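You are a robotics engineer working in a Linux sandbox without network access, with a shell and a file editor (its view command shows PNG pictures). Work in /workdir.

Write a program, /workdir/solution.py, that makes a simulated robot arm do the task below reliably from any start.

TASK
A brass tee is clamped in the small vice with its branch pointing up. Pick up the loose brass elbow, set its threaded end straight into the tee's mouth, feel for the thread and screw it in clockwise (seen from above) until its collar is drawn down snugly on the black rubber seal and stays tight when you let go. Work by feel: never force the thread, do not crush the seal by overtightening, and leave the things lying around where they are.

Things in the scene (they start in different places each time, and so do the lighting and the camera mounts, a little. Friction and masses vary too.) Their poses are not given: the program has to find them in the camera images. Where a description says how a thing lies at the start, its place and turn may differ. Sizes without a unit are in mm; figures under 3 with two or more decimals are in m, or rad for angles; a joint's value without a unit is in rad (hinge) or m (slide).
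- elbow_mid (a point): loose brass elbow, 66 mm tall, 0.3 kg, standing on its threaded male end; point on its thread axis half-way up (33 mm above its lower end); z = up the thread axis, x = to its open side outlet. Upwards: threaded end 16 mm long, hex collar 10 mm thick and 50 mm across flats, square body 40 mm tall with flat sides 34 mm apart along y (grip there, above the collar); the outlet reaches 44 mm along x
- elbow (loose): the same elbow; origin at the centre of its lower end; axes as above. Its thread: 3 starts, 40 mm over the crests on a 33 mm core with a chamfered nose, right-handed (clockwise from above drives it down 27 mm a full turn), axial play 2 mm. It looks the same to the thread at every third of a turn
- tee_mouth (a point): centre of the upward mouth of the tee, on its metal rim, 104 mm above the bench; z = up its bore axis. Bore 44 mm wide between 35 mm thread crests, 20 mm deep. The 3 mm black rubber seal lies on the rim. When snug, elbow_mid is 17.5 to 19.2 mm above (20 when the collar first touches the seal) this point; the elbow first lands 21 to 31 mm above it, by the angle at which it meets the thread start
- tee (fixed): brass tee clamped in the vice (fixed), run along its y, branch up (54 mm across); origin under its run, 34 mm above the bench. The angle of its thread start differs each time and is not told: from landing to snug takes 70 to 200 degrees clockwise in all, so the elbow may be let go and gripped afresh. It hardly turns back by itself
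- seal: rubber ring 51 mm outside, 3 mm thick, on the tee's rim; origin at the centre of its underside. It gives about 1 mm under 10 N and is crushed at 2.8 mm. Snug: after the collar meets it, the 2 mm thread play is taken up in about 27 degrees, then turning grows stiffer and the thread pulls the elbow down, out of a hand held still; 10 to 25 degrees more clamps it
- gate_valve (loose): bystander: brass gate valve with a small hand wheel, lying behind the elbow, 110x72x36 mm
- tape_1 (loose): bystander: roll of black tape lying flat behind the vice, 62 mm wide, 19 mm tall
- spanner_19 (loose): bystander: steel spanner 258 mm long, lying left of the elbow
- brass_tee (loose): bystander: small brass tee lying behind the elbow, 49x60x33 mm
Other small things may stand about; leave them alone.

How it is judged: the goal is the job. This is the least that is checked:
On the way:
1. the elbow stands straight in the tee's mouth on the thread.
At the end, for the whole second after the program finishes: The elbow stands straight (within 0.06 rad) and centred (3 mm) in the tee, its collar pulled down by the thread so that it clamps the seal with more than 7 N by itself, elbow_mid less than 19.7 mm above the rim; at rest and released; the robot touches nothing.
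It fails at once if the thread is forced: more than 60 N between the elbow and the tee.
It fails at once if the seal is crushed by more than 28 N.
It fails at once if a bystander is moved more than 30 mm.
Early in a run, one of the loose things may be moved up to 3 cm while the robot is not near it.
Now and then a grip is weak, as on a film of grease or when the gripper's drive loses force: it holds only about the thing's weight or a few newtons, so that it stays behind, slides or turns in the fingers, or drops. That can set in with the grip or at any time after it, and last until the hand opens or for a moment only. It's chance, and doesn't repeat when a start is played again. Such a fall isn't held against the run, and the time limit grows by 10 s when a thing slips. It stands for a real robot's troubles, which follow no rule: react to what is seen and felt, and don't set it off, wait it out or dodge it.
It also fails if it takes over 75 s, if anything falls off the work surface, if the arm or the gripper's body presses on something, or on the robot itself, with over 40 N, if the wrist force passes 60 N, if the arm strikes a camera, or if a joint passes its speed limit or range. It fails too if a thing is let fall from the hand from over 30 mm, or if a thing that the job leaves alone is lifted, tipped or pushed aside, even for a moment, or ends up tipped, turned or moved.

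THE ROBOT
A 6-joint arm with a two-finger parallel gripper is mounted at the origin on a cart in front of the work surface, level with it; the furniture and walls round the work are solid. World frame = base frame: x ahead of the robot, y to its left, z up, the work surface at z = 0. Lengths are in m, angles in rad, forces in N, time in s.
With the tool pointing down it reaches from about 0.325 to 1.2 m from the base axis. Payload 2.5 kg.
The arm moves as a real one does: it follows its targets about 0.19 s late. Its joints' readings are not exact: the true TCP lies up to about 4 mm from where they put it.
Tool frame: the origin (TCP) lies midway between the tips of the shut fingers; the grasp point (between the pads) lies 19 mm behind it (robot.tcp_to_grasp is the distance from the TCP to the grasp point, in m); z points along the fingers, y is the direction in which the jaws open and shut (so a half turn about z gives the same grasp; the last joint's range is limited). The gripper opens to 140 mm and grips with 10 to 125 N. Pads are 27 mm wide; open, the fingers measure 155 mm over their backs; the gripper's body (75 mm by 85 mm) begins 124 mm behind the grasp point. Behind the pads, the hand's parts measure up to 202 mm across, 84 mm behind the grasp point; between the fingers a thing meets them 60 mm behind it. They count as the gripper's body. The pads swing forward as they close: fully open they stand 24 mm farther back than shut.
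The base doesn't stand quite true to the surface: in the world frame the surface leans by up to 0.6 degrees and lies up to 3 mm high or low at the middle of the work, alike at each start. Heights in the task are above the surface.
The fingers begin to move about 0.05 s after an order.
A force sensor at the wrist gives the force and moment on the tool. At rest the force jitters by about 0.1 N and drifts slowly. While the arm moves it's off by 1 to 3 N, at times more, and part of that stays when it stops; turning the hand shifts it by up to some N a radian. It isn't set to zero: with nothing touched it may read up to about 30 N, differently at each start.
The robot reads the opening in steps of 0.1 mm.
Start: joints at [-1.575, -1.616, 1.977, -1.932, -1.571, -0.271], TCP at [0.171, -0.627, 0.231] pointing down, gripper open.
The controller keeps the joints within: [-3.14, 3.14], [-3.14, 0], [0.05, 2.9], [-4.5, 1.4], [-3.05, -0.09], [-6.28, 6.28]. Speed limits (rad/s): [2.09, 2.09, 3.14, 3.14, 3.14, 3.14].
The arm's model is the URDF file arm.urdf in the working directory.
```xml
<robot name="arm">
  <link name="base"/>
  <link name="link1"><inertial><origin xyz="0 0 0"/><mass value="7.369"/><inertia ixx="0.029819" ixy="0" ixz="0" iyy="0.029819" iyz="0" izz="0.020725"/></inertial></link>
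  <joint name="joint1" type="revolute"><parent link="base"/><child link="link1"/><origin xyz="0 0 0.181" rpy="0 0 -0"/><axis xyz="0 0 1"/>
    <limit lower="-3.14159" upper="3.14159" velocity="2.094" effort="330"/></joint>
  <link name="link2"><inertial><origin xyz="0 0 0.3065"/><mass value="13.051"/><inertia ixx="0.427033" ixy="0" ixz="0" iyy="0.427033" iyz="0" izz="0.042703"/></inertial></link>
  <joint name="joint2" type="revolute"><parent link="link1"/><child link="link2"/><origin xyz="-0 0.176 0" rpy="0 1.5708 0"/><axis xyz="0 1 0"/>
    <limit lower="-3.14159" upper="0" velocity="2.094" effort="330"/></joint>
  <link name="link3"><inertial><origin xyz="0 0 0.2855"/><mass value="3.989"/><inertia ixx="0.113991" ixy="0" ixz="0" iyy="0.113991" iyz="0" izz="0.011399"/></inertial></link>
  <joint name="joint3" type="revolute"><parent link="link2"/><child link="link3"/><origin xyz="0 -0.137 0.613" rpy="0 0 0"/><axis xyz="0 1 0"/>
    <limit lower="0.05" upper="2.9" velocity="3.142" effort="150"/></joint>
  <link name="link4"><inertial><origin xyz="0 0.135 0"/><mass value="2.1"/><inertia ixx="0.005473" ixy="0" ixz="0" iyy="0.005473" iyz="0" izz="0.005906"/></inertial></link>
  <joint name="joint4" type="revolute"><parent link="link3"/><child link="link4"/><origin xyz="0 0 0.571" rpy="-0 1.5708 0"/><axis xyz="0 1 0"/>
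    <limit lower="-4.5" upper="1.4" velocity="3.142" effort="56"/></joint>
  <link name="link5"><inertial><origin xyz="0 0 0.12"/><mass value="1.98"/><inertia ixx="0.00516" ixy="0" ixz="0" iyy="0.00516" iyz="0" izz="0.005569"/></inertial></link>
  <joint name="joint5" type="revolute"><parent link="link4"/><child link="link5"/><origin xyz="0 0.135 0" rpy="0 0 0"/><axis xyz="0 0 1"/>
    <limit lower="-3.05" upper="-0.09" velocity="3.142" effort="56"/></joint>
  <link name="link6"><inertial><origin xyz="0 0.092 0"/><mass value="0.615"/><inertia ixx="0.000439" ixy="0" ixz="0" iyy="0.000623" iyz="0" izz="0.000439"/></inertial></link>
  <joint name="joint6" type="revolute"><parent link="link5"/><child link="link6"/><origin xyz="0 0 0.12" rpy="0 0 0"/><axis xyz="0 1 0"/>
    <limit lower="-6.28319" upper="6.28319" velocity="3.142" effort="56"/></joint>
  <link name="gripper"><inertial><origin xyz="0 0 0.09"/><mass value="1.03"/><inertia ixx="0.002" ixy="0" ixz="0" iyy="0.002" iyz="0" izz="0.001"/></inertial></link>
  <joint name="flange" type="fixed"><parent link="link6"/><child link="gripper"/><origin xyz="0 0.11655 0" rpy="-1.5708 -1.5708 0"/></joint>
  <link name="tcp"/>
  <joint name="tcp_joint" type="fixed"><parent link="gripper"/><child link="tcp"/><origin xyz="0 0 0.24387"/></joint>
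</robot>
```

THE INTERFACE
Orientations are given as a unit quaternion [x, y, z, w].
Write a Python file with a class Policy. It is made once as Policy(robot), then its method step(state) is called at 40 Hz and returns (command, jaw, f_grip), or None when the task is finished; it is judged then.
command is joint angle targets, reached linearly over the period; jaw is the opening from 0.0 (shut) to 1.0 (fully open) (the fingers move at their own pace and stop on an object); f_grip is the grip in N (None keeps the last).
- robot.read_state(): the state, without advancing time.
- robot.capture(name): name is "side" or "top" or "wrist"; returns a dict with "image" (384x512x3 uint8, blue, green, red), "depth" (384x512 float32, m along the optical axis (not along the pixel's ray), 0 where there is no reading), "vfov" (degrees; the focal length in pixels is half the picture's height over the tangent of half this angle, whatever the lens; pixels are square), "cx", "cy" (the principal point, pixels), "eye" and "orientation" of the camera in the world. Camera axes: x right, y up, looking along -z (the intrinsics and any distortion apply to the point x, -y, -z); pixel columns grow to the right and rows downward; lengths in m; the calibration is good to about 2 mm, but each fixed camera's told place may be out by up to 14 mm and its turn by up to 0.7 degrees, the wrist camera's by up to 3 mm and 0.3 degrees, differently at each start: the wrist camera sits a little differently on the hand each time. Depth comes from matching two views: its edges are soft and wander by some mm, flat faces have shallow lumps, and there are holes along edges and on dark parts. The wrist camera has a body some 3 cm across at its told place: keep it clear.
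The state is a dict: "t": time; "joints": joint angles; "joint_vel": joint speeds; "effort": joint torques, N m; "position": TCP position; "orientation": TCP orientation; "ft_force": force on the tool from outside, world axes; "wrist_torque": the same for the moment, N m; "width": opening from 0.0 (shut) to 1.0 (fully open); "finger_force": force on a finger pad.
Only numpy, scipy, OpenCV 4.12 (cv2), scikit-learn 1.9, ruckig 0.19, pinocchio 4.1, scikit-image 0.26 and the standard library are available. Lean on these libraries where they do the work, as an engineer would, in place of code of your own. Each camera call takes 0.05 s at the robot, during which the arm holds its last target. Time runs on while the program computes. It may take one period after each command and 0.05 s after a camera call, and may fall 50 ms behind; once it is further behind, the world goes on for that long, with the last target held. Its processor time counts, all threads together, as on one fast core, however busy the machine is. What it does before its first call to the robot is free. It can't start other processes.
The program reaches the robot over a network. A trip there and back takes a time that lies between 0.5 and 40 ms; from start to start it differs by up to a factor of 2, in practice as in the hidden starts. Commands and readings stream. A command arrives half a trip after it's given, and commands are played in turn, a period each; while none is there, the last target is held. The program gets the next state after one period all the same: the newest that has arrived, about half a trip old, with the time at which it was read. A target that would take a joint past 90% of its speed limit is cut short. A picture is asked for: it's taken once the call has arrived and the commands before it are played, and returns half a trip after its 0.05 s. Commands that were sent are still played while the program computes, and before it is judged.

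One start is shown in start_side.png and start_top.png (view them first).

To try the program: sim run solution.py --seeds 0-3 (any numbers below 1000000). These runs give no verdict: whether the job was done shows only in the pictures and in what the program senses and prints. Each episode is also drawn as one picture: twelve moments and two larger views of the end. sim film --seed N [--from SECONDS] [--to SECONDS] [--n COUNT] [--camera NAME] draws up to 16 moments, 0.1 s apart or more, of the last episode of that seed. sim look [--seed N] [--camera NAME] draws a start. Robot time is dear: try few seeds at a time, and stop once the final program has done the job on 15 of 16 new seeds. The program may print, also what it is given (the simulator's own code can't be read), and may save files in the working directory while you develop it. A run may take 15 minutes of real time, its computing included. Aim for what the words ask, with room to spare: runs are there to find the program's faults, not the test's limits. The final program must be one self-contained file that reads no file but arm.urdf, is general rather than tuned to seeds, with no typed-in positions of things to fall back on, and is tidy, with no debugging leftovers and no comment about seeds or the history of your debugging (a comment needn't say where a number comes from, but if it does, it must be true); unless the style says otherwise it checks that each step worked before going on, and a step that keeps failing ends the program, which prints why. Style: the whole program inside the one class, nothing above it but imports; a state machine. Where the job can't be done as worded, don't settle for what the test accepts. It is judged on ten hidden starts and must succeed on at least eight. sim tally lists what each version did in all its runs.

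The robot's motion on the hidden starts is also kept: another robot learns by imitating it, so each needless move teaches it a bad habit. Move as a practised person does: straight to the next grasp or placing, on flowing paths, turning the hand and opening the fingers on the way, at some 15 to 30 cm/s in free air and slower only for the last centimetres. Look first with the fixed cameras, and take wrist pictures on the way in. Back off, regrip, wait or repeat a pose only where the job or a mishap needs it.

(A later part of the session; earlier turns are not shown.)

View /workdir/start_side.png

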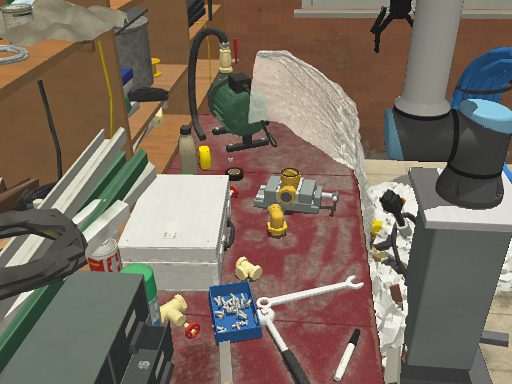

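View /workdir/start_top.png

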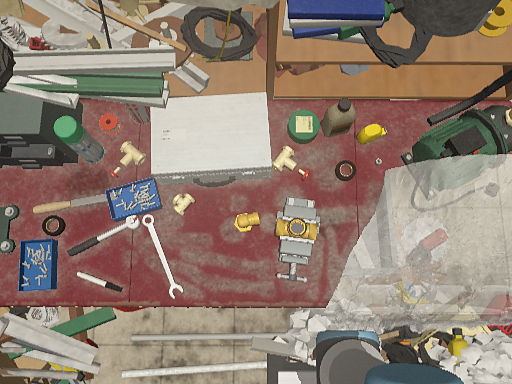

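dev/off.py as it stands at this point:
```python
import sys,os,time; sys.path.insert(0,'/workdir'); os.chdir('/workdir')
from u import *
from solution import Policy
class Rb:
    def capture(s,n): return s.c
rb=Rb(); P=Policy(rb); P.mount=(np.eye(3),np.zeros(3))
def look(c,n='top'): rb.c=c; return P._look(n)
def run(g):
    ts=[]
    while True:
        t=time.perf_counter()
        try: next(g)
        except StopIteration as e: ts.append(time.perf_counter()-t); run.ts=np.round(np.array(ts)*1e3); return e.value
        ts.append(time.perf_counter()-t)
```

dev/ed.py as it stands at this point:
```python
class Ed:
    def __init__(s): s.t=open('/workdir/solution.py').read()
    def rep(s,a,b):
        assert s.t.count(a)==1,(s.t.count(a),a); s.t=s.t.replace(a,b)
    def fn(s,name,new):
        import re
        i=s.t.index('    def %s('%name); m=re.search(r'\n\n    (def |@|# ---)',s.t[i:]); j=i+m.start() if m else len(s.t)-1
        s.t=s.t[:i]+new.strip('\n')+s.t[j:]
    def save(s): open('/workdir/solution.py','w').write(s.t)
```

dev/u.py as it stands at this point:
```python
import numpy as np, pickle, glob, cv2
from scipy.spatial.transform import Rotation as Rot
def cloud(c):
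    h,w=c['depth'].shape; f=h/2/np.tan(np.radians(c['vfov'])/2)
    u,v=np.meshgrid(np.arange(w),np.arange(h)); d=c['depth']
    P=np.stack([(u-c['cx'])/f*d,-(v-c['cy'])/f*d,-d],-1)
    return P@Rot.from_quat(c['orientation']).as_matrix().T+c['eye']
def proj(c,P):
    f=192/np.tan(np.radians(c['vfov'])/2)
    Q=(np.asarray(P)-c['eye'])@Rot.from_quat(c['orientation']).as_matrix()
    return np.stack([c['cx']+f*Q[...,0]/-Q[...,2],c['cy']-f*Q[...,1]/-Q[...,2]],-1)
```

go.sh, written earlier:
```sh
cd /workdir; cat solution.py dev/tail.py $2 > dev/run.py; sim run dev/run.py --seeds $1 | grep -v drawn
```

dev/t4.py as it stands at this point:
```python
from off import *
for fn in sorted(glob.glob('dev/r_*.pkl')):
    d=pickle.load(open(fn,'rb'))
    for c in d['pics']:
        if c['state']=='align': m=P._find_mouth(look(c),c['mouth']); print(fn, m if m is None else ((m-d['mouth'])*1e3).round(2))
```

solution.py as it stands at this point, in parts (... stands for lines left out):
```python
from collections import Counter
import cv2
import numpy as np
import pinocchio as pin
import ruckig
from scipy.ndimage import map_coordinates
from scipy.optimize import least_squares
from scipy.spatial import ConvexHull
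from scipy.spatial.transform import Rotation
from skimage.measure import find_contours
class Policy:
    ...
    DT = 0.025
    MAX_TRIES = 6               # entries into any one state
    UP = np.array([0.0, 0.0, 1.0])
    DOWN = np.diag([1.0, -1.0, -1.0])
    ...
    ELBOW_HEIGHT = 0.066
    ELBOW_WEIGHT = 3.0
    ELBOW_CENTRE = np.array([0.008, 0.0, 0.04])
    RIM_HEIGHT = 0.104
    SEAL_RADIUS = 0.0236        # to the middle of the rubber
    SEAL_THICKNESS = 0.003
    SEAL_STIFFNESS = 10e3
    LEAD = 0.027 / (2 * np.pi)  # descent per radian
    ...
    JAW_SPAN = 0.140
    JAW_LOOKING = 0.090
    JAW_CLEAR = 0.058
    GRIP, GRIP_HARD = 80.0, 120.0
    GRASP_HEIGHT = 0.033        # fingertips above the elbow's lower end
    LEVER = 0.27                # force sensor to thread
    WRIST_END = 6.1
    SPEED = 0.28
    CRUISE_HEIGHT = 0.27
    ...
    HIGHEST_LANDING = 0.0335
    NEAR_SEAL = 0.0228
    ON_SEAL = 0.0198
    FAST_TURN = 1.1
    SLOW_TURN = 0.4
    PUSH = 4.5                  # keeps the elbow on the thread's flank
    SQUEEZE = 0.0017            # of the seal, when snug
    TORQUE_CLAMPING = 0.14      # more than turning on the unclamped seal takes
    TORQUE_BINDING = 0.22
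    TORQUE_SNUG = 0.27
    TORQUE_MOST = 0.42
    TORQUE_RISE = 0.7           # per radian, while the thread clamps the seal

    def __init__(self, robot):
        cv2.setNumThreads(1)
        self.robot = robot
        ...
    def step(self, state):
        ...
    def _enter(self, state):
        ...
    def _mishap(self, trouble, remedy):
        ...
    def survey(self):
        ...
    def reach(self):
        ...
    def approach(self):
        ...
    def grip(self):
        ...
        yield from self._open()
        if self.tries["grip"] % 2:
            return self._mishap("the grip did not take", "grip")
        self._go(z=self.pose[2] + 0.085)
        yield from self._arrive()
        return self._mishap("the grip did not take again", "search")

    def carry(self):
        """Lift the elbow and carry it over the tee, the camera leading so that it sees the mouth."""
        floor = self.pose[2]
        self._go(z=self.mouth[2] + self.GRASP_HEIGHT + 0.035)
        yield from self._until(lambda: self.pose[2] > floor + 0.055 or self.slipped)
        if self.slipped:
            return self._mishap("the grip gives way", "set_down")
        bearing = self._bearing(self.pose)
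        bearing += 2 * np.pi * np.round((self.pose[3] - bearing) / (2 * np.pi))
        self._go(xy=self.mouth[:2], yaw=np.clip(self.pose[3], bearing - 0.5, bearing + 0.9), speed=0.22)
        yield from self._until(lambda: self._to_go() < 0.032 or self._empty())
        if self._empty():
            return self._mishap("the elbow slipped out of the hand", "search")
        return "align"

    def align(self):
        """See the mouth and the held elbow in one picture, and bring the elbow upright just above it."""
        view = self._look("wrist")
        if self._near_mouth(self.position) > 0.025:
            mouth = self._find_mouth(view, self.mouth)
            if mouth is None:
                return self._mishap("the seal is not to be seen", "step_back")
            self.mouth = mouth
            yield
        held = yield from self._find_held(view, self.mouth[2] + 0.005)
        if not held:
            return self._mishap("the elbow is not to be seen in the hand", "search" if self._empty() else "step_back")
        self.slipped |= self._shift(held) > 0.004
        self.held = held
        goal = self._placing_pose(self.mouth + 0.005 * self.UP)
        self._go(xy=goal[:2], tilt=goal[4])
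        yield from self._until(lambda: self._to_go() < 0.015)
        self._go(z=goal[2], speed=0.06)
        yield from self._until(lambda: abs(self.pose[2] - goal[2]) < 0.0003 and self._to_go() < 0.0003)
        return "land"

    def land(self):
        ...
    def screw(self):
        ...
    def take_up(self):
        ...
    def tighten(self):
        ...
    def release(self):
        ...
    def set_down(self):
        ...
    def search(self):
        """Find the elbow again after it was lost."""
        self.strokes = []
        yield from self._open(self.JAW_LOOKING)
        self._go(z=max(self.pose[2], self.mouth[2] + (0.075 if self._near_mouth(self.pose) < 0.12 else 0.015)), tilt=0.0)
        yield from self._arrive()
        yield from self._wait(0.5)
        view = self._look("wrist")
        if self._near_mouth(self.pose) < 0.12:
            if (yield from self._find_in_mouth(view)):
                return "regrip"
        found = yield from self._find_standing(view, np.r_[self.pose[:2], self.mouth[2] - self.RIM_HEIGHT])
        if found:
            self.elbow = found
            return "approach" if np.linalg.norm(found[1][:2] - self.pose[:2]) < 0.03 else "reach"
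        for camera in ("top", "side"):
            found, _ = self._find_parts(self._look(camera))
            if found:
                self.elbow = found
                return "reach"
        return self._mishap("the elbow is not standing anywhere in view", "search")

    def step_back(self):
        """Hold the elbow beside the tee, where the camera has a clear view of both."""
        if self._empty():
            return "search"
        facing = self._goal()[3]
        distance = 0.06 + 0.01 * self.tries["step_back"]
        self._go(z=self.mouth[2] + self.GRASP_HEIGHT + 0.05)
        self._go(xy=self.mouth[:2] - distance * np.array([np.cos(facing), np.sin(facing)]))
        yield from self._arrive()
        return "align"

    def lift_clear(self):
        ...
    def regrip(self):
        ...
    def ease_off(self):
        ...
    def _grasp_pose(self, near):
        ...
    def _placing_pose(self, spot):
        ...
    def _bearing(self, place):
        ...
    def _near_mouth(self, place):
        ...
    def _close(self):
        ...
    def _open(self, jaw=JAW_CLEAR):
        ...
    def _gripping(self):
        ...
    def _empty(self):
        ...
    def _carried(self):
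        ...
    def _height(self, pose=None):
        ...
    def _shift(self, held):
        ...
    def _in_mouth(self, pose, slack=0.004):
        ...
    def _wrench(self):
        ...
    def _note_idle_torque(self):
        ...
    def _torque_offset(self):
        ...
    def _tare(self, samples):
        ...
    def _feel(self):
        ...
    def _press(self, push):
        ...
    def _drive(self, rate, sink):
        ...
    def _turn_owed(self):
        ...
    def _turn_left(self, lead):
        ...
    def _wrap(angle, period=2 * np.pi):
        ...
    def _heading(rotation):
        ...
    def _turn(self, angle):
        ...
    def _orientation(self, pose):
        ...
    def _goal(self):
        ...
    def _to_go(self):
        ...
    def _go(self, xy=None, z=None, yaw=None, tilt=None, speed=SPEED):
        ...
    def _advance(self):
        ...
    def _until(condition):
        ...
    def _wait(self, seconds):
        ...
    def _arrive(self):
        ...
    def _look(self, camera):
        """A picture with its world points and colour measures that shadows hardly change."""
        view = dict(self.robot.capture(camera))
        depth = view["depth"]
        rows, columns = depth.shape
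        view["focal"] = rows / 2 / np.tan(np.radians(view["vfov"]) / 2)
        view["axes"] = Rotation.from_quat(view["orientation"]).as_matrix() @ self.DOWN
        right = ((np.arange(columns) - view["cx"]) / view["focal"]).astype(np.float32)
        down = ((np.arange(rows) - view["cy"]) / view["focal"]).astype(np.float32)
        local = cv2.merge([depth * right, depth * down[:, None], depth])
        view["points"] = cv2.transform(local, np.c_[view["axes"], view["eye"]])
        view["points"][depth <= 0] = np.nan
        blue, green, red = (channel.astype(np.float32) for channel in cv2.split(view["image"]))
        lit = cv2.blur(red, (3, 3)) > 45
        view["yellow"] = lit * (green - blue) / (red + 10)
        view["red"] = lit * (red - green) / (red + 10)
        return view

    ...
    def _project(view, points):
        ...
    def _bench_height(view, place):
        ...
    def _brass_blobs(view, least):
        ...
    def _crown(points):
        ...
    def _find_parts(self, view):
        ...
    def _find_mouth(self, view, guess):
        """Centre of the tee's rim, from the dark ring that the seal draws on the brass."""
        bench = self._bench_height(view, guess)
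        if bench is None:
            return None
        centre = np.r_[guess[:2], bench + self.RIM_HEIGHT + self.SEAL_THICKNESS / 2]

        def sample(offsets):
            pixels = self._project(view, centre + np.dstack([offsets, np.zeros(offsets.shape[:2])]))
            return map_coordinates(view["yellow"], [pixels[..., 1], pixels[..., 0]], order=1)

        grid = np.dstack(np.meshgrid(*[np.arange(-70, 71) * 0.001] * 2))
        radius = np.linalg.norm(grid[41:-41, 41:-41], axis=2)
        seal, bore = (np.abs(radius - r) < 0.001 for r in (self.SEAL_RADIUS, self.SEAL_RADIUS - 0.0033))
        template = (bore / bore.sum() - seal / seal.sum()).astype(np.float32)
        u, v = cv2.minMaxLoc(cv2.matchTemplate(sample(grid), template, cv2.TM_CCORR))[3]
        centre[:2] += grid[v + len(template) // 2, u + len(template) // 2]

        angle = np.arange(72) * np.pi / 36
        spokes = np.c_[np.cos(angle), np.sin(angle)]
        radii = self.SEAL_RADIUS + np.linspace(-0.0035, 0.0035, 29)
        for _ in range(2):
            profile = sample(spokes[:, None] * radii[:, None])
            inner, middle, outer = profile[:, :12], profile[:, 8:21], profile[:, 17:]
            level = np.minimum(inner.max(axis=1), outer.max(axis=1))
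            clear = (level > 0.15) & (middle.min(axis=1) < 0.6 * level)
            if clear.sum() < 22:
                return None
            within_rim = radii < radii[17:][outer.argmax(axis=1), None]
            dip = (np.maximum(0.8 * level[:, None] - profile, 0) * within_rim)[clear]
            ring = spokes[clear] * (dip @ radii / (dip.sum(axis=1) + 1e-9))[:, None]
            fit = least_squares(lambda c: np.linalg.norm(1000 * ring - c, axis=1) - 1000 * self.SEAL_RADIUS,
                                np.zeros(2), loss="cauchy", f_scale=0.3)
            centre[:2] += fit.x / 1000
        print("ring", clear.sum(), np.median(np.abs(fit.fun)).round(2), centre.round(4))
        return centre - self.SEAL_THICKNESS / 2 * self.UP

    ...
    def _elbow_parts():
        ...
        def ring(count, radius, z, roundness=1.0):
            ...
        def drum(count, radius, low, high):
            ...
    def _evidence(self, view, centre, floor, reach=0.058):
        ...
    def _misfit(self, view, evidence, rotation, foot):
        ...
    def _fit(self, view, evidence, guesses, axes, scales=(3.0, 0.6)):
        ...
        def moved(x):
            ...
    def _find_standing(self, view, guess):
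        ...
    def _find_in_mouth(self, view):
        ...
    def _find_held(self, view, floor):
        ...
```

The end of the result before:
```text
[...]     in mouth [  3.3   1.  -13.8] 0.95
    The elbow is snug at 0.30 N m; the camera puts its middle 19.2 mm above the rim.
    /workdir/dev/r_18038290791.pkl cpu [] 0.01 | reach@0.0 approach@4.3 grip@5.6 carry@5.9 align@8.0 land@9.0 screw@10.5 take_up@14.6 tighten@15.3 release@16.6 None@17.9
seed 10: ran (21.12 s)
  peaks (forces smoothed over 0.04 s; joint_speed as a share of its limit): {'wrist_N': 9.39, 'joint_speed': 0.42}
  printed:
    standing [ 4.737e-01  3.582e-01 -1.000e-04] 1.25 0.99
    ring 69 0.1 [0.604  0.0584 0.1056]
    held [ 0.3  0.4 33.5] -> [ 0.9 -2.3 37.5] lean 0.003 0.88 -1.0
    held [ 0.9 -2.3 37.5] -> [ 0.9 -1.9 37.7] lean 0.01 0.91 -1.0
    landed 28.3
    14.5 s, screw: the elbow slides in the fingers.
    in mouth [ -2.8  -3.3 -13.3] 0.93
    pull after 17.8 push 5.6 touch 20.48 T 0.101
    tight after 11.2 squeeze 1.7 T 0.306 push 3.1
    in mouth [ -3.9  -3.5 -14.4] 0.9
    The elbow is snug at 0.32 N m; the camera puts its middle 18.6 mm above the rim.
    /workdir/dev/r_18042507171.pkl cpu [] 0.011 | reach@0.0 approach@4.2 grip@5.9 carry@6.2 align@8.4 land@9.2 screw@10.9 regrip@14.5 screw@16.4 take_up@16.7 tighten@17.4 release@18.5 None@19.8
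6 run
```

```bash
cd /workdir/dev; python - <<'E'
import pickle,numpy as np
for fn in ('r_18000601899.pkl','r_18042507171.pkl','old/r_17526671805.pkl','old/r_17567842890.pkl'):
    L=pickle.load(open(fn,'rb'))['log']; print(fn)
    p=None
    for l in L:
        if l['jaw']==0 and p is not None and abs(l['finger_force']-p)>4: print('  %.2f %s z %.3f ff %.0f w %.1f'%(l['t'],l['state'],l['position'][2],l['finger_force'],l['width']*140))
        p=l['finger_force']
d=pickle.load(open('old/r_17578115827.pkl','rb')); print([c['mouth'] for c in d['pics']],d['mouth'])
E
cat > t5.py <<'E'
from off import *
d=pickle.load(open('dev/old/r_17578115827.pkl','rb')); c=[c for c in d['pics'] if c['state']=='align'][0]; v=look(c)
print(P._bench_height(v,c['mouth']), P._find_mouth(v,d['mouth']))
y=cv2.applyColorMap(np.clip(v['yellow']/.5*255,0,255).astype('u1'),cv2.COLORMAP_TURBO)
cv2.imwrite('dev/a.png',np.hstack([cv2.resize(x[20:190,170:340],None,fx=4,fy=4) for x in (c['image'],y)]))
E
python t5.py
```

View /workdir/dev/a.png

```text
r_18000601899.pkl
  5.45 grip z 0.035 ff 47 w 32.4
  5.47 grip z 0.036 ff 79 w 31.2
  6.42 carry z 0.124 ff 58 w 32.0
  6.45 carry z 0.130 ff 38 w 32.7
  6.47 carry z 0.135 ff 33 w 32.8
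  6.53 carry z 0.145 ff 125 w 29.1
  14.95 regrip z 0.127 ff 46 w 32.4
  14.97 regrip z 0.127 ff 78 w 31.3
  15.55 screw z 0.127 ff 71 w 31.6
r_18042507171.pkl
  6.08 grip z 0.033 ff 49 w 32.4
  6.11 grip z 0.034 ff 79 w 31.5
  6.78 carry z 0.062 ff 82 w 31.1
  8.57 align z 0.170 ff 125 w 29.5
  15.84 regrip z 0.124 ff 48 w 32.4
  15.87 regrip z 0.124 ff 80 w 31.5
old/r_17526671805.pkl
  5.69 grip z 0.032 ff 51 w 32.5
  5.72 grip z 0.032 ff 79 w 31.6
  5.97 carry z 0.032 ff 37 w 32.9
  5.99 carry z 0.032 ff 27 w 33.2
  6.17 carry z 0.036 ff 86 w 31.0
old/r_17567842890.pkl
  5.80 grip z 0.034 ff 49 w 32.4
  5.83 grip z 0.034 ff 80 w 31.5
  11.82 screw z 0.132 ff 59 w 32.0
  11.84 screw z 0.131 ff 49 w 32.4
[None, None, array([ 0.46031608, -0.01980075,  0.09402948]), array([ 0.46031608, -0.01980075,  0.09402948]), array([ 0.46031608, -0.01980075,  0.09402948]), array([ 0.47183834, -0.01869915,  0.10346161]), array([ 0.47183834, -0.01869915,  0.10346161])] [ 0.47183834 -0.01869915  0.10346161]
-0.0005245144544331708 None
```

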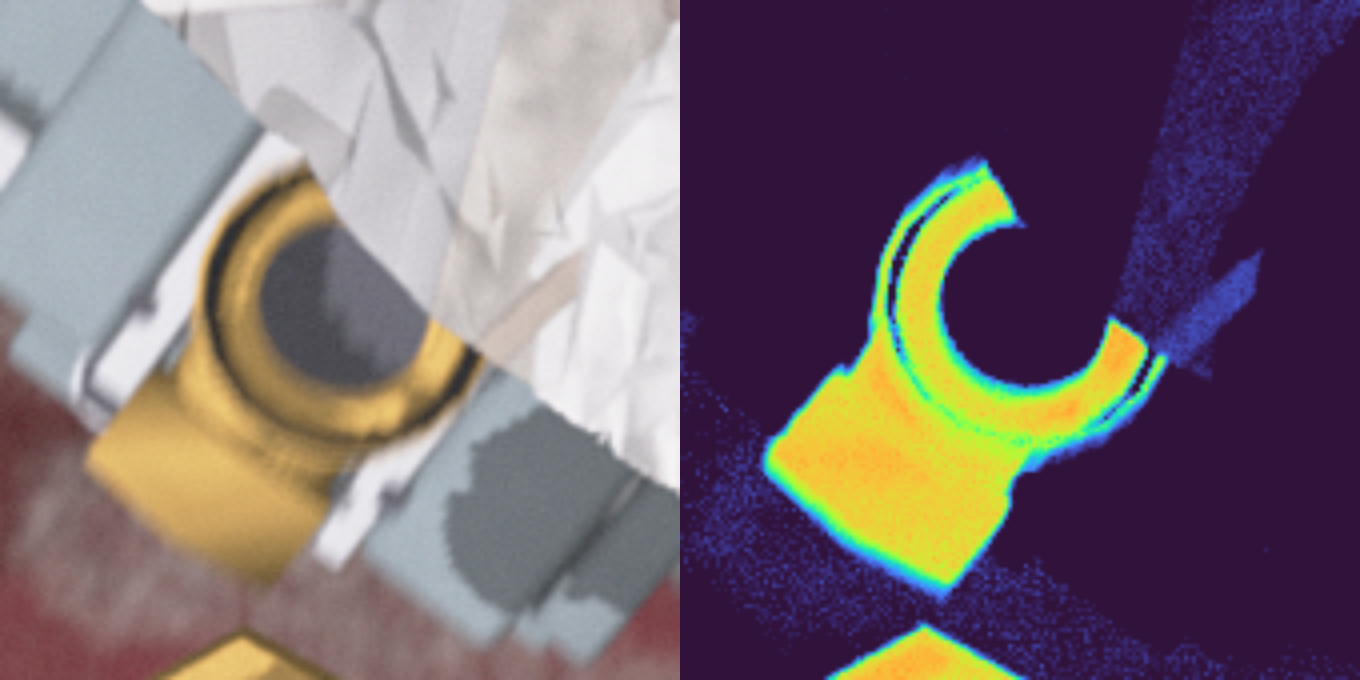

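```bash
cd /workdir/dev; python - <<'E'
from ed import Ed
e=Ed()
e.rep('''        view["yellow"] = lit * (green - blue) / (red + 10)
''','''        view["chroma"] = green - blue
        view["yellow"] = lit * view["chroma"] / (red + 10)
''')
e.rep('map_coordinates(view["yellow"]','map_coordinates(view["chroma"]')
e.rep("(level > 0.15) &","(level > 16) &")
e.rep('''        seal, bore = (np.abs(radius - r) < 0.001 for r in (self.SEAL_RADIUS, self.SEAL_RADIUS - 0.0033))
        template = (bore / bore.sum() - seal / seal.sum()).astype(np.float32)
''','''        seal, thread, hole = (np.abs(radius - r) < 0.001 for r in (self.SEAL_RADIUS, 0.0203, 0.012))
        template = (thread / thread.sum() - 0.7 * seal / seal.sum() - 0.3 * hole / hole.sum()).astype(np.float32)
''')
e.rep("TORQUE_SNUG = 0.27","TORQUE_SNUG = 0.28")
e.save()
E
sed -i "s#'dev/r_\*.pkl'#'dev/old/r_17[15]*.pkl')+glob.glob('dev/r_*.pkl'#; s/c\['state'\]=='align'/c['state'] in('align','carry')/" t4.py; python t4.py | paste - - ; mv r_*.pkl old
cat > f_drop.py <<'E'
_Q=Policy
class Policy(_Q):
    fired=None
    def step(s,st):
        o=super().step(st)
        if o and s.fired is None and s.state=='carry' and np.linalg.norm(st['position'][:2]-s.elbow[1][:2])>0.035: s.fired=st['t']
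        if o and s.fired and st['t']-s.fired<0.3: return o[0],37/140,o[2]
        return o
E
bash go.sh 12-15 dev/f_drop.py; ls -t ../pics | head -4
```

```text
ring 51 0.11 [0.5138 0.0446 0.1074]	dev/old/r_17132464154.pkl [-0.04  0.07  0.  ]
ring 72 0.15 [0.5663 0.0647 0.1085]	dev/old/r_17133900675.pkl [0.01 0.03 0.  ]
ring 71 0.09 [0.5662 0.0321 0.1071]	dev/old/r_17135013883.pkl [0.   0.02 0.  ]
ring 63 0.13 [0.5478 0.1263 0.1051]	dev/old/r_17136273580.pkl [0.01 0.07 0.  ]
ring 61 0.13 [0.4805 0.1262 0.1027]	dev/old/r_17524405446.pkl [-0.02  0.07  0.  ]
ring 72 0.1 [0.4951 0.0752 0.1032]	dev/old/r_17526671805.pkl [0.06 0.05 0.  ]
ring 57 0.15 [ 0.4898 -0.0207  0.1083]	dev/old/r_17526735117.pkl [-0.07 -0.04  0.  ]
ring 72 0.15 [0.6478 0.0414 0.1081]	dev/old/r_17536191397.pkl [-0.05  0.    0.  ]
ring 72 0.12 [0.604  0.0586 0.1056]	dev/old/r_17556386908.pkl [-0.02  0.09  0.  ]
ring 70 0.1 [0.6588 0.049  0.1062]	dev/old/r_17561730832.pkl [0.01 0.03 0.  ]
ring 72 0.11 [0.5626 0.1086 0.1061]	dev/old/r_17567842890.pkl [-0.07 -0.02  0.  ]
ring 39 0.16 [ 0.4716 -0.0218  0.105 ]	dev/old/r_17578115827.pkl [-0.2  -3.07  0.01]
ring 48 0.1 [ 0.4717 -0.0189  0.105 ]	dev/old/r_17578115827.pkl [-0.18 -0.18  0.  ]
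ring 68 0.13 [0.6587 0.049  0.1063]	dev/r_17993760156.pkl [-0.    0.01  0.  ]
ring 55 0.17 [ 0.4897 -0.0208  0.1083]	dev/r_17995251983.pkl [-0.05 -0.07  0.  ]
ring 72 0.11 [0.4951 0.0752 0.1031]	dev/r_17996216107.pkl [0.07 0.04 0.  ]
ring 72 0.15 [0.6478 0.0413 0.108 ]	dev/r_18000601899.pkl [-0.04 -0.02  0.  ]
ring 72 0.11 [0.5626 0.1085 0.1062]	dev/r_18038290791.pkl [-0.07 -0.02  0.  ]
ring 72 0.1 [0.6039 0.0585 0.1056]	dev/r_18042507171.pkl [-0.02  0.05  0.  ]
seed 12: ran (15.69 s, 0.16 s of it while the program computed)
  peaks (forces smoothed over 0.04 s; joint_speed as a share of its limit): {'wrist_N': 10.35, 'joint_speed': 0.37}
  printed:
    standing [0.5004 0.3087 0.0033] -0.18 0.97
    ring 67 0.16 [0.5244 0.1778 0.1088]
    held [-0.6  0.3 33.6] -> [-0.4 -0.4 33.5] lean 0.021 0.94 1.0
    8.4 s, land: the elbow slipped out of the hand.
    10.2 s, search: the elbow is not standing anywhere in view.
    11.0 s, search: the elbow is not standing anywhere in view.
    11.8 s, search: the elbow is not standing anywhere in view.
    12.6 s, search: the elbow is not standing anywhere in view.
    13.4 s, search: the elbow is not standing anywhere in view.
    14.2 s, search: the elbow is not standing anywhere in view.
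    Giving up, 'search' keeps failing: the elbow is not standing anywhere in view.
    /workdir/dev/r_18154838472.pkl cpu [0.49, 0.1, 0.13, 0.09, 0.06, 0.08] 0.139 | reach@0.0 approach@4.1 grip@5.7 carry@6.0 align@7.2 land@8.0 search@8.4 None@14.2
seed 13: ran (17.02 s, 0.07 s of it while the program computed)
  peaks (forces smoothed over 0.04 s; joint_speed as a share of its limit): {'wrist_N': 13.43, 'joint_speed': 0.33}
  printed:
    standing [0.6058 0.3236 0.0025] -1.55 0.96
    8.0 s, carry: the elbow slipped out of the hand.
    standing [0.6686 0.139  0.0047] 2.21 0.34
    standing [ 0.6705  0.1408 -0.0075] 2.18 0.26
    10.2 s, approach: the elbow is not standing where it was seen.
    standing [0.6686 0.1393 0.0041] 2.2 0.35
    standing [0.6686 0.1389 0.0053] 2.19 0.34
    11.9 s, approach: the elbow is not standing where it was seen.
    standing [0.6688 0.1394 0.0026] 2.2 0.34
    standing [0.6687 0.1399 0.0016] 2.21 0.35
    12.9 s, approach: the elbow is not standing where it was seen.
    standing [0.6686 0.1396 0.0053] 2.21 0.35
    standing [0.6687 0.1397 0.0041] 2.23 0.36
    13.9 s, approach: the elbow is not standing where it was seen.
    standing [0.6684 0.139  0.0056] 2.2 0.36
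    standing [0.6683 0.1383 0.0055] 2.18 0.34
    14.8 s, approach: the elbow is not standing where it was seen.
    standing [0.6683 0.1387 0.0033] 2.18 0.33
    Giving up, 'reach' keeps failing: the elbow is not standing where it was seen.
    /workdir/dev/r_18162570353.pkl cpu [0.3, 0.1, 0.07, 0.09, 0.07, 0.09] 0.042 | reach@0.0 approach@4.3 grip@6.1 carry@6.4 search@8.0 reach@9.5 approach@10.1 search@10.2 approach@11.7 search@11.9 approach@12.6 search@12.9 approach@13.6 search@13.9 approach@14.6 search@14.8 None@15.6
seed 14: ran (14.72 s)
  peaks (forces smoothed over 0.04 s; joint_speed as a share of its limit): {'wrist_N': 9.46, 'joint_speed': 0.4}
  printed:
    standing [0.5169 0.3613 0.0007] -0.65 0.97
    7.7 s, carry: the elbow slipped out of the hand.
    9.1 s, search: the elbow is not standing anywhere in view.
    9.9 s, search: the elbow is not standing anywhere in view.
    10.8 s, search: the elbow is not standing anywhere in view.
    11.6 s, search: the elbow is not standing anywhere in view.
    12.4 s, search: the elbow is not standing anywhere in view.
    13.2 s, search: the elbow is not standing anywhere in view.
    Giving up, 'search' keeps failing: the elbow is not standing anywhere in view.
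    /workdir/dev/r_18154046878.pkl cpu [0.2, 0.1, 0.1, 0.16, 0.08, 0.07, 0.07] 0.044 | reach@0.0 approach@4.2 grip@5.8 carry@6.1 search@7.7 None@13.2
seed 15: ran (14.5 s, 0.26 s of it while the program computed)
  peaks (forces smoothed over 0.04 s; joint_speed as a share of its limit): {'wrist_N': 22.55, 'joint_speed': 0.42}
  printed:
    standing [0.4902 0.2454 0.0032] 0.23 0.89
    7.2 s, carry: the elbow slipped out of the hand.
    standing [ 0.6046  0.1601 -0.0043] -2.41 0.31
    8.8 s, search: the elbow is not standing anywhere in view.
    standing [ 0.6042  0.1609 -0.0073] -2.39 0.34
    9.6 s, search: the elbow is not standing anywhere in view.
    standing [ 0.605   0.1609 -0.0065] -2.39 0.36
    10.5 s, search: the elbow is not standing anywhere in view.
    standing [ 0.6044  0.1607 -0.0061] -2.4 0.34
    11.3 s, search: the elbow is not standing anywhere in view.
    standing [ 0.6045  0.1608 -0.006 ] -2.4 0.33
    12.2 s, search: the elbow is not standing anywhere in view.
    standing [ 0.6049  0.1595 -0.0052] -2.43 0.3
    13.1 s, search: the elbow is not standing anywhere in view.
    Giving up, 'search' keeps failing: the elbow is not standing anywhere in view.
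    /workdir/dev/r_18156748268.pkl cpu [0.56, 0.08, 0.13, 0.1] 0.121 | reach@0.0 approach@4.0 grip@5.3 carry@5.6 search@7.2 None@13.1
4 run
film_41_15.png
film_41_14.png
film_41_13.png
film_41_12.png
```

```bash
cd /workdir/dev; python - <<'E'
from u import *
rows=[]
for fn in sorted(glob.glob('r_*.pkl')):
    d=pickle.load(open(fn,'rb')); rows.append(np.hstack([[c for c in d['pics'] if c['name']==n][-1]['image'] if any(c['name']==n for c in d['pics']) else np.zeros((384,512,3),'u1') for n in('wrist','top','side')]))
cv2.imwrite('a.png',np.vstack(rows))
E
```

View /workdir/dev/a.png

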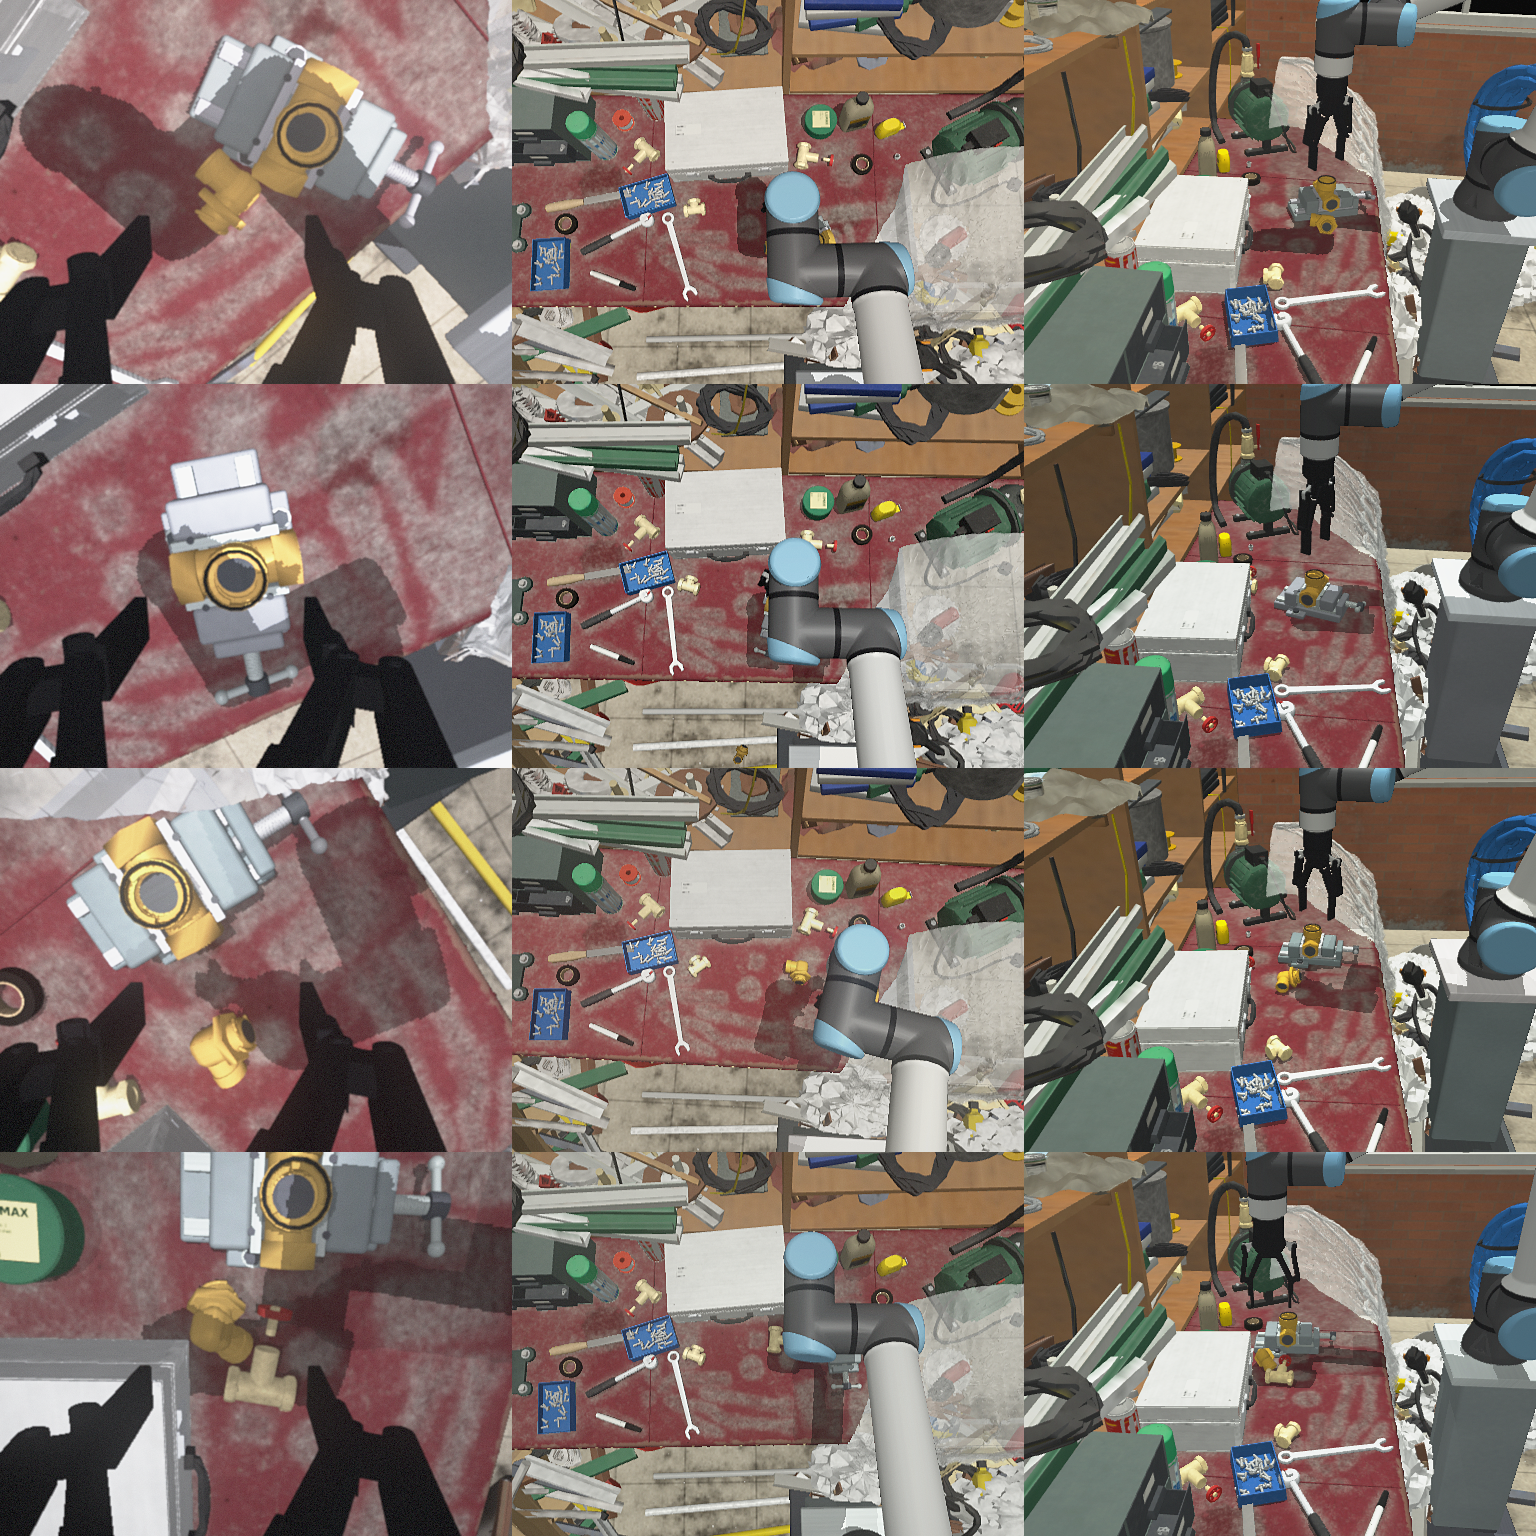

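```bash
cd /workdir/dev; mv r_*.pkl old; python - <<'E'
from ed import Ed
e=Ed()
e.fn("carry",'''
    def carry(self):
        """Lift the elbow and carry it to the tee, the camera leading, slowing down for an unblurred picture."""
        floor = self.pose[2]
        self._go(z=self.mouth[2] + self.GRASP_HEIGHT + 0.032)
        yield from self._until(lambda: self.pose[2] > floor + 0.055 or self.slipped)
        if self.slipped:
            return self._mishap("the grip gives way", "set_down")
        bearing = self.pose[3] + self._wrap(self._bearing(self.pose) - self.pose[3])
        ahead = self._turn(bearing)[:2, 0]
        self._go(xy=self.mouth[:2] - 0.07 * ahead, yaw=np.clip(self.pose[3], bearing - 0.5, bearing + 0.9))
        yield from self._until(lambda: self._to_go() < 0.006 or self._empty())
        self._go(xy=self.mouth[:2] - 0.04 * ahead, speed=0.05)
        yield from self._until(lambda: self._to_go() < 0.016 or self._empty())
        return self._mishap("the elbow slipped out of the hand", "search") if self._empty() else "align"
''')
e.rep("        self._go(xy=goal[:2], tilt=goal[4])\n        yield from self._until(lambda: self._to_go() < 0.015)","        self._go(xy=goal[:2], tilt=goal[4], speed=0.08)\n        yield from self._until(lambda: self._to_go() < 0.02)")
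e.rep("distance = 0.06 + 0.01 *","distance = 0.05 + 0.015 *")
e.rep("np.array([np.cos(facing), np.sin(facing)])","self._turn(self._goal()[3])[:2, 0]")
e.rep("        facing = self._goal()[3]\n","")
e.rep('''            found, _ = self._find_parts(self._look(camera))
            if found:
''','''            found, _ = self._find_parts(self._look(camera))
            if found and np.linalg.norm(found[1][:2] - self.pose[:2]) > 0.06:
''')
e.save()
E
cat > f_mix.py <<'E'
_Q=Policy
class Policy(_Q):
    fired=None; mode=MODE
    def _grasp_pose(s,n):
        g=super()._grasp_pose(n); return g
    def _find_mouth(s,v,g):
        m=super()._find_mouth(v,g)
        if s.mode=='off' and s.fired is None and m is not None: s.fired=-9; m=m+[.004,.002,0]
        return m
    def grip(s):
        if s.mode=='tilt' and s.fired is None:
            s.fired=-9; s._go(tilt=0.22,z=s.pose[2]+.003); yield from s._arrive()
            r=yield from super().grip(); s._go(z=s.pose[2]+.02); yield from s._wait(.3); s._go(tilt=0.); return r
        return (yield from super().grip())
    def step(s,st):
        m=s.mode; t=st['t']; st=dict(st)
        if s.fired is None and s.q is not None:
            if m=='behind' and s.state=='carry' or m=='weaklift' and s.state=='carry' and st['position'][2]>.045 or m=='weaktight' and s.state=='tighten' and s.torque>.2 or m=='dropin' and s.state=='land' and s._height()<.04: s.fired=t
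        if s.fired is not None and m in('weaklift','weaktight') and t-s.fired<.2: st['finger_force']=30
        if s.fired is not None and m=='behind' and st['position'][2]<.072 and s.state=='carry' and t-s.fired<2: st['finger_force']=79; st['width']=31.5/140
        o=super().step(st)
        if o and s.fired is not None and o[1]==0 and (m=='behind' and st['position'][2]<.072 and t-s.fired<2 or m=='dropin' and t-s.fired<.25): return o[0],36/140,o[2]
        return o
E
n=20; for m in behind weaklift weaktight dropin off tilt; do sed "s/MODE/'$m'/" f_mix.py > f_tmp.py; echo == $m; bash go.sh $n dev/f_tmp.py; n=$((n+1)); done
```

```text
== behind
seed 20: ran (21.34 s)
  peaks (forces smoothed over 0.04 s; joint_speed as a share of its limit): {'wrist_N': 12.73, 'joint_speed': 0.39}
  printed:
    standing [0.4454 0.1965 0.0011] -0.75 0.97
    6.0 s, carry: the elbow slipped out of the hand.
    standing [0.446  0.1962 0.0014] -0.75 0.95
    standing [0.446  0.1962 0.0014] -0.74 0.94
    ring 63 0.12 [0.4483 0.0699 0.1064]
    held [-0.5  0.5 33.6] -> [-0.1 -0.1 33.9] lean 0.023 0.89 1.0
    held [-0.1 -0.1 33.9] -> [-0.4  0.2 33.9] lean 0.017 0.93 1.0
    landed 26.3
    pull after 20.6 push 6.8 touch 21.04 T 0.082
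    tight after 10.3 squeeze 1.71 T 0.267 push 3.2
    in mouth [  0.8  -0.  -14.2] 0.94
    The elbow is snug at 0.28 N m; the camera puts its middle 18.8 mm above the rim.
    /workdir/dev/r_18336503549.pkl cpu [] 0.024 | reach@0.0 approach@3.5 grip@4.9 carry@5.2 search@6.0 approach@7.1 grip@8.7 carry@9.0 align@10.6 land@11.9 screw@14.0 take_up@16.8 tighten@17.7 release@18.7 None@20.0
1 run
== weaklift
seed 21: ran (22.32 s)
  peaks (forces smoothed over 0.04 s; joint_speed as a share of its limit): {'wrist_N': 10.25, 'joint_speed': 0.4}
  printed:
    standing [0.5695 0.2989 0.0022] -2.85 0.93
    6.7 s, carry: the grip gives way.
    held [ 0.7  0.  33.6] -> [ 0.   0.4 34.6] lean 0.002 0.98 1.0
    standing [0.5692 0.2991 0.0016] -2.85 0.98
    ring 72 0.14 [0.5363 0.1593 0.1072]
    held [ 0.6  0.1 33.6] -> [ 0.1  0.3 33.7] lean 0.005 0.95 1.0
    held [ 0.1  0.3 33.7] -> [-0.   0.4 33.8] lean 0.009 0.84 1.0
    landed 28.87
    pull after 17.8 push 6.3 touch 20.31 T 0.105
    tight after 12.4 squeeze 1.69 T 0.294 push 4.1
    in mouth [  2.6  -0.5 -14. ] 0.86
    The elbow is snug at 0.27 N m; the camera puts its middle 19.0 mm above the rim.
    /workdir/dev/r_18406851801.pkl cpu [] 0.015 | reach@0.0 approach@4.1 grip@6.0 carry@6.3 set_down@6.7 approach@8.1 grip@8.6 carry@8.9 align@10.6 land@12.2 screw@14.0 take_up@17.8 tighten@18.5 release@19.7 None@21.0
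1 run
== weaktight
seed 22: ran (21.57 s)
  peaks (forces smoothed over 0.04 s; joint_speed as a share of its limit): {'wrist_N': 10.78, 'joint_speed': 0.37}
  printed:
    standing [ 5.612e-01  3.026e-01 -1.000e-04] 2.21 0.98
    ring 44 0.1 [ 0.4782 -0.0227  0.1047]
    held [-0.3  0.6 33.6] -> [-0.4  0.6 34.2] lean 0.013 0.99 -1.0
    held [-0.4  0.6 34.2] -> [-0.3  0.6 34.1] lean 0.01 0.79 -1.0
    landed 25.38
    pull after 17.2 push 6.9 touch 20.13 T 0.119
    16.3 s, tighten: the grip gives way.
    in mouth [  0.7   1.5 -13.8] 0.85
    tight after 0.3 squeeze None T 0.267 push 5.3
    in mouth [  0.7   1.2 -14.5] 0.82
    The elbow is snug at 0.27 N m; the camera puts its middle 18.5 mm above the rim.
    /workdir/dev/r_18477991622.pkl cpu [] 0.01 | reach@0.0 approach@4.0 grip@5.8 carry@6.1 align@8.4 land@9.8 screw@12.0 take_up@15.2 tighten@15.9 regrip@16.3 screw@18.1 tighten@18.6 release@18.9 None@20.2
1 run
== dropin
seed 23: ran (19.16 s)
  peaks (forces smoothed over 0.04 s; joint_speed as a share of its limit): {'wrist_N': 22.38, 'joint_speed': 0.39}
  printed:
    standing [0.5311 0.4052 0.0031] -0.92 0.97
    ring 63 0.1 [0.5885 0.0626 0.1083]
    held [-0.1  0.6 33.6] -> [ 0.3  0.3 33.8] lean 0.029 0.86 1.0
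    held [ 0.3  0.3 33.8] -> [-0.9  0.9 47.5] lean 0.002 0.77 1.0
    landed 22.99
    12.2 s, screw: the elbow slides in the fingers.
    in mouth [ -0.2   1.  -12.8] 0.87
    pull after 11.5 push 5.5 touch 20.96 T 0.108
    tight after 13.8 squeeze 1.71 T 0.357 push 4.0
    in mouth [  1.3   1.6 -14.1] 0.92
    The elbow is snug at 0.38 N m; the camera puts its middle 18.9 mm above the rim.
    /workdir/dev/r_18544576643.pkl cpu [] 0.011 | reach@0.0 approach@4.3 grip@5.6 carry@5.9 align@8.3 land@9.4 screw@10.0 regrip@12.2 screw@14.3 take_up@14.8 tighten@15.3 release@16.5 None@17.9
1 run
== off
seed 24: ran (24.67 s)
  peaks (forces smoothed over 0.04 s; joint_speed as a share of its limit): {'wrist_N': 15.78, 'joint_speed': 0.43}
  printed:
    standing [4.651e-01 3.690e-01 3.000e-04] -0.49 0.97
    ring 68 0.23 [ 0.5176 -0.0304  0.1056]
    held [-0.4  0.4 33.5] -> [-0.8 -2.4 34.2] lean 0.005 0.95 1.0
    held [-0.8 -2.4 34.2] -> [-0.9 -2.1 34.3] lean 0.014 0.94 1.0
    landed 33.37
    15.4 s, take_up: the collar is not on the seal yet.
    tight after 2.4 squeeze None T 0.291 push 4.1
    in mouth [-10.4  -3.1 -14.7] 0.87
    18.0 s, release: the elbow is not to be seen in the tee.
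    in mouth [-10.3  -3.2 -14.7] 0.83
    18.9 s, search: the elbow is not standing anywhere in view.
    in mouth [-10.2  -3.2 -14.6] 0.8
    19.8 s, search: the elbow is not standing anywhere in view.
    in mouth [-10.3  -3.2 -14.7] 0.84
    20.6 s, search: the elbow is not standing anywhere in view.
    in mouth [-10.3  -3.1 -14.8] 0.86
    21.5 s, search: the elbow is not standing anywhere in view.
    in mouth [-10.2  -3.2 -14.8] 0.83
    22.4 s, search: the elbow is not standing anywhere in view.
    in mouth [-10.2  -3.2 -14.8] 0.85
    23.2 s, search: the elbow is not standing anywhere in view.
    Giving up, 'search' keeps failing: the elbow is not standing anywhere in view.
    /workdir/dev/r_18622787344.pkl cpu [0.06] 0.014 | reach@0.0 approach@4.2 grip@5.9 carry@6.2 align@8.7 land@10.0 screw@11.0 take_up@15.1 screw@15.4 tighten@16.0 release@16.7 search@18.0 None@23.2
1 run
== tilt
seed 25: ran (21.77 s)
  peaks (forces smoothed over 0.04 s; joint_speed as a share of its limit): {'wrist_N': 7.8, 'joint_speed': 0.5}
  printed:
    standing [3.804e-01 2.489e-01 2.000e-04] -1.47 0.92
    6.5 s, carry: the grip gives way.
    held [-7.7  0.4 35.4] -> [-10.2  -2.2  44.1] lean 0.222 0.99 1.0
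    standing [ 0.3808  0.2496 -0.0007] -1.47 0.99
    ring 26 0.11 [ 0.5252 -0.063   0.1058]
    held [-0.2  0.4 33.3] -> [-0.2 -2.2 33. ] lean 0.008 0.94 1.0
    held [-0.2 -2.2 33. ] -> [-0.7 -1.5 33.1] lean 0.009 0.75 1.0
    landed 27.26
    pull after 21.8 push 6.0 touch 20.36 T 0.09
    tight after 10.1 squeeze 1.71 T 0.272 push 3.0
    in mouth [ -3.   -3.3 -14.7] 0.81
    The elbow is snug at 0.29 N m; the camera puts its middle 18.3 mm above the rim.
    /workdir/dev/r_18671068093.pkl cpu [] 0.009 | reach@0.0 approach@3.6 grip@5.2 set_down@6.5 approach@7.3 grip@8.1 carry@8.4 align@10.8 land@11.9 screw@13.9 take_up@17.2 tighten@18.1 release@19.1 None@20.5
1 run
```

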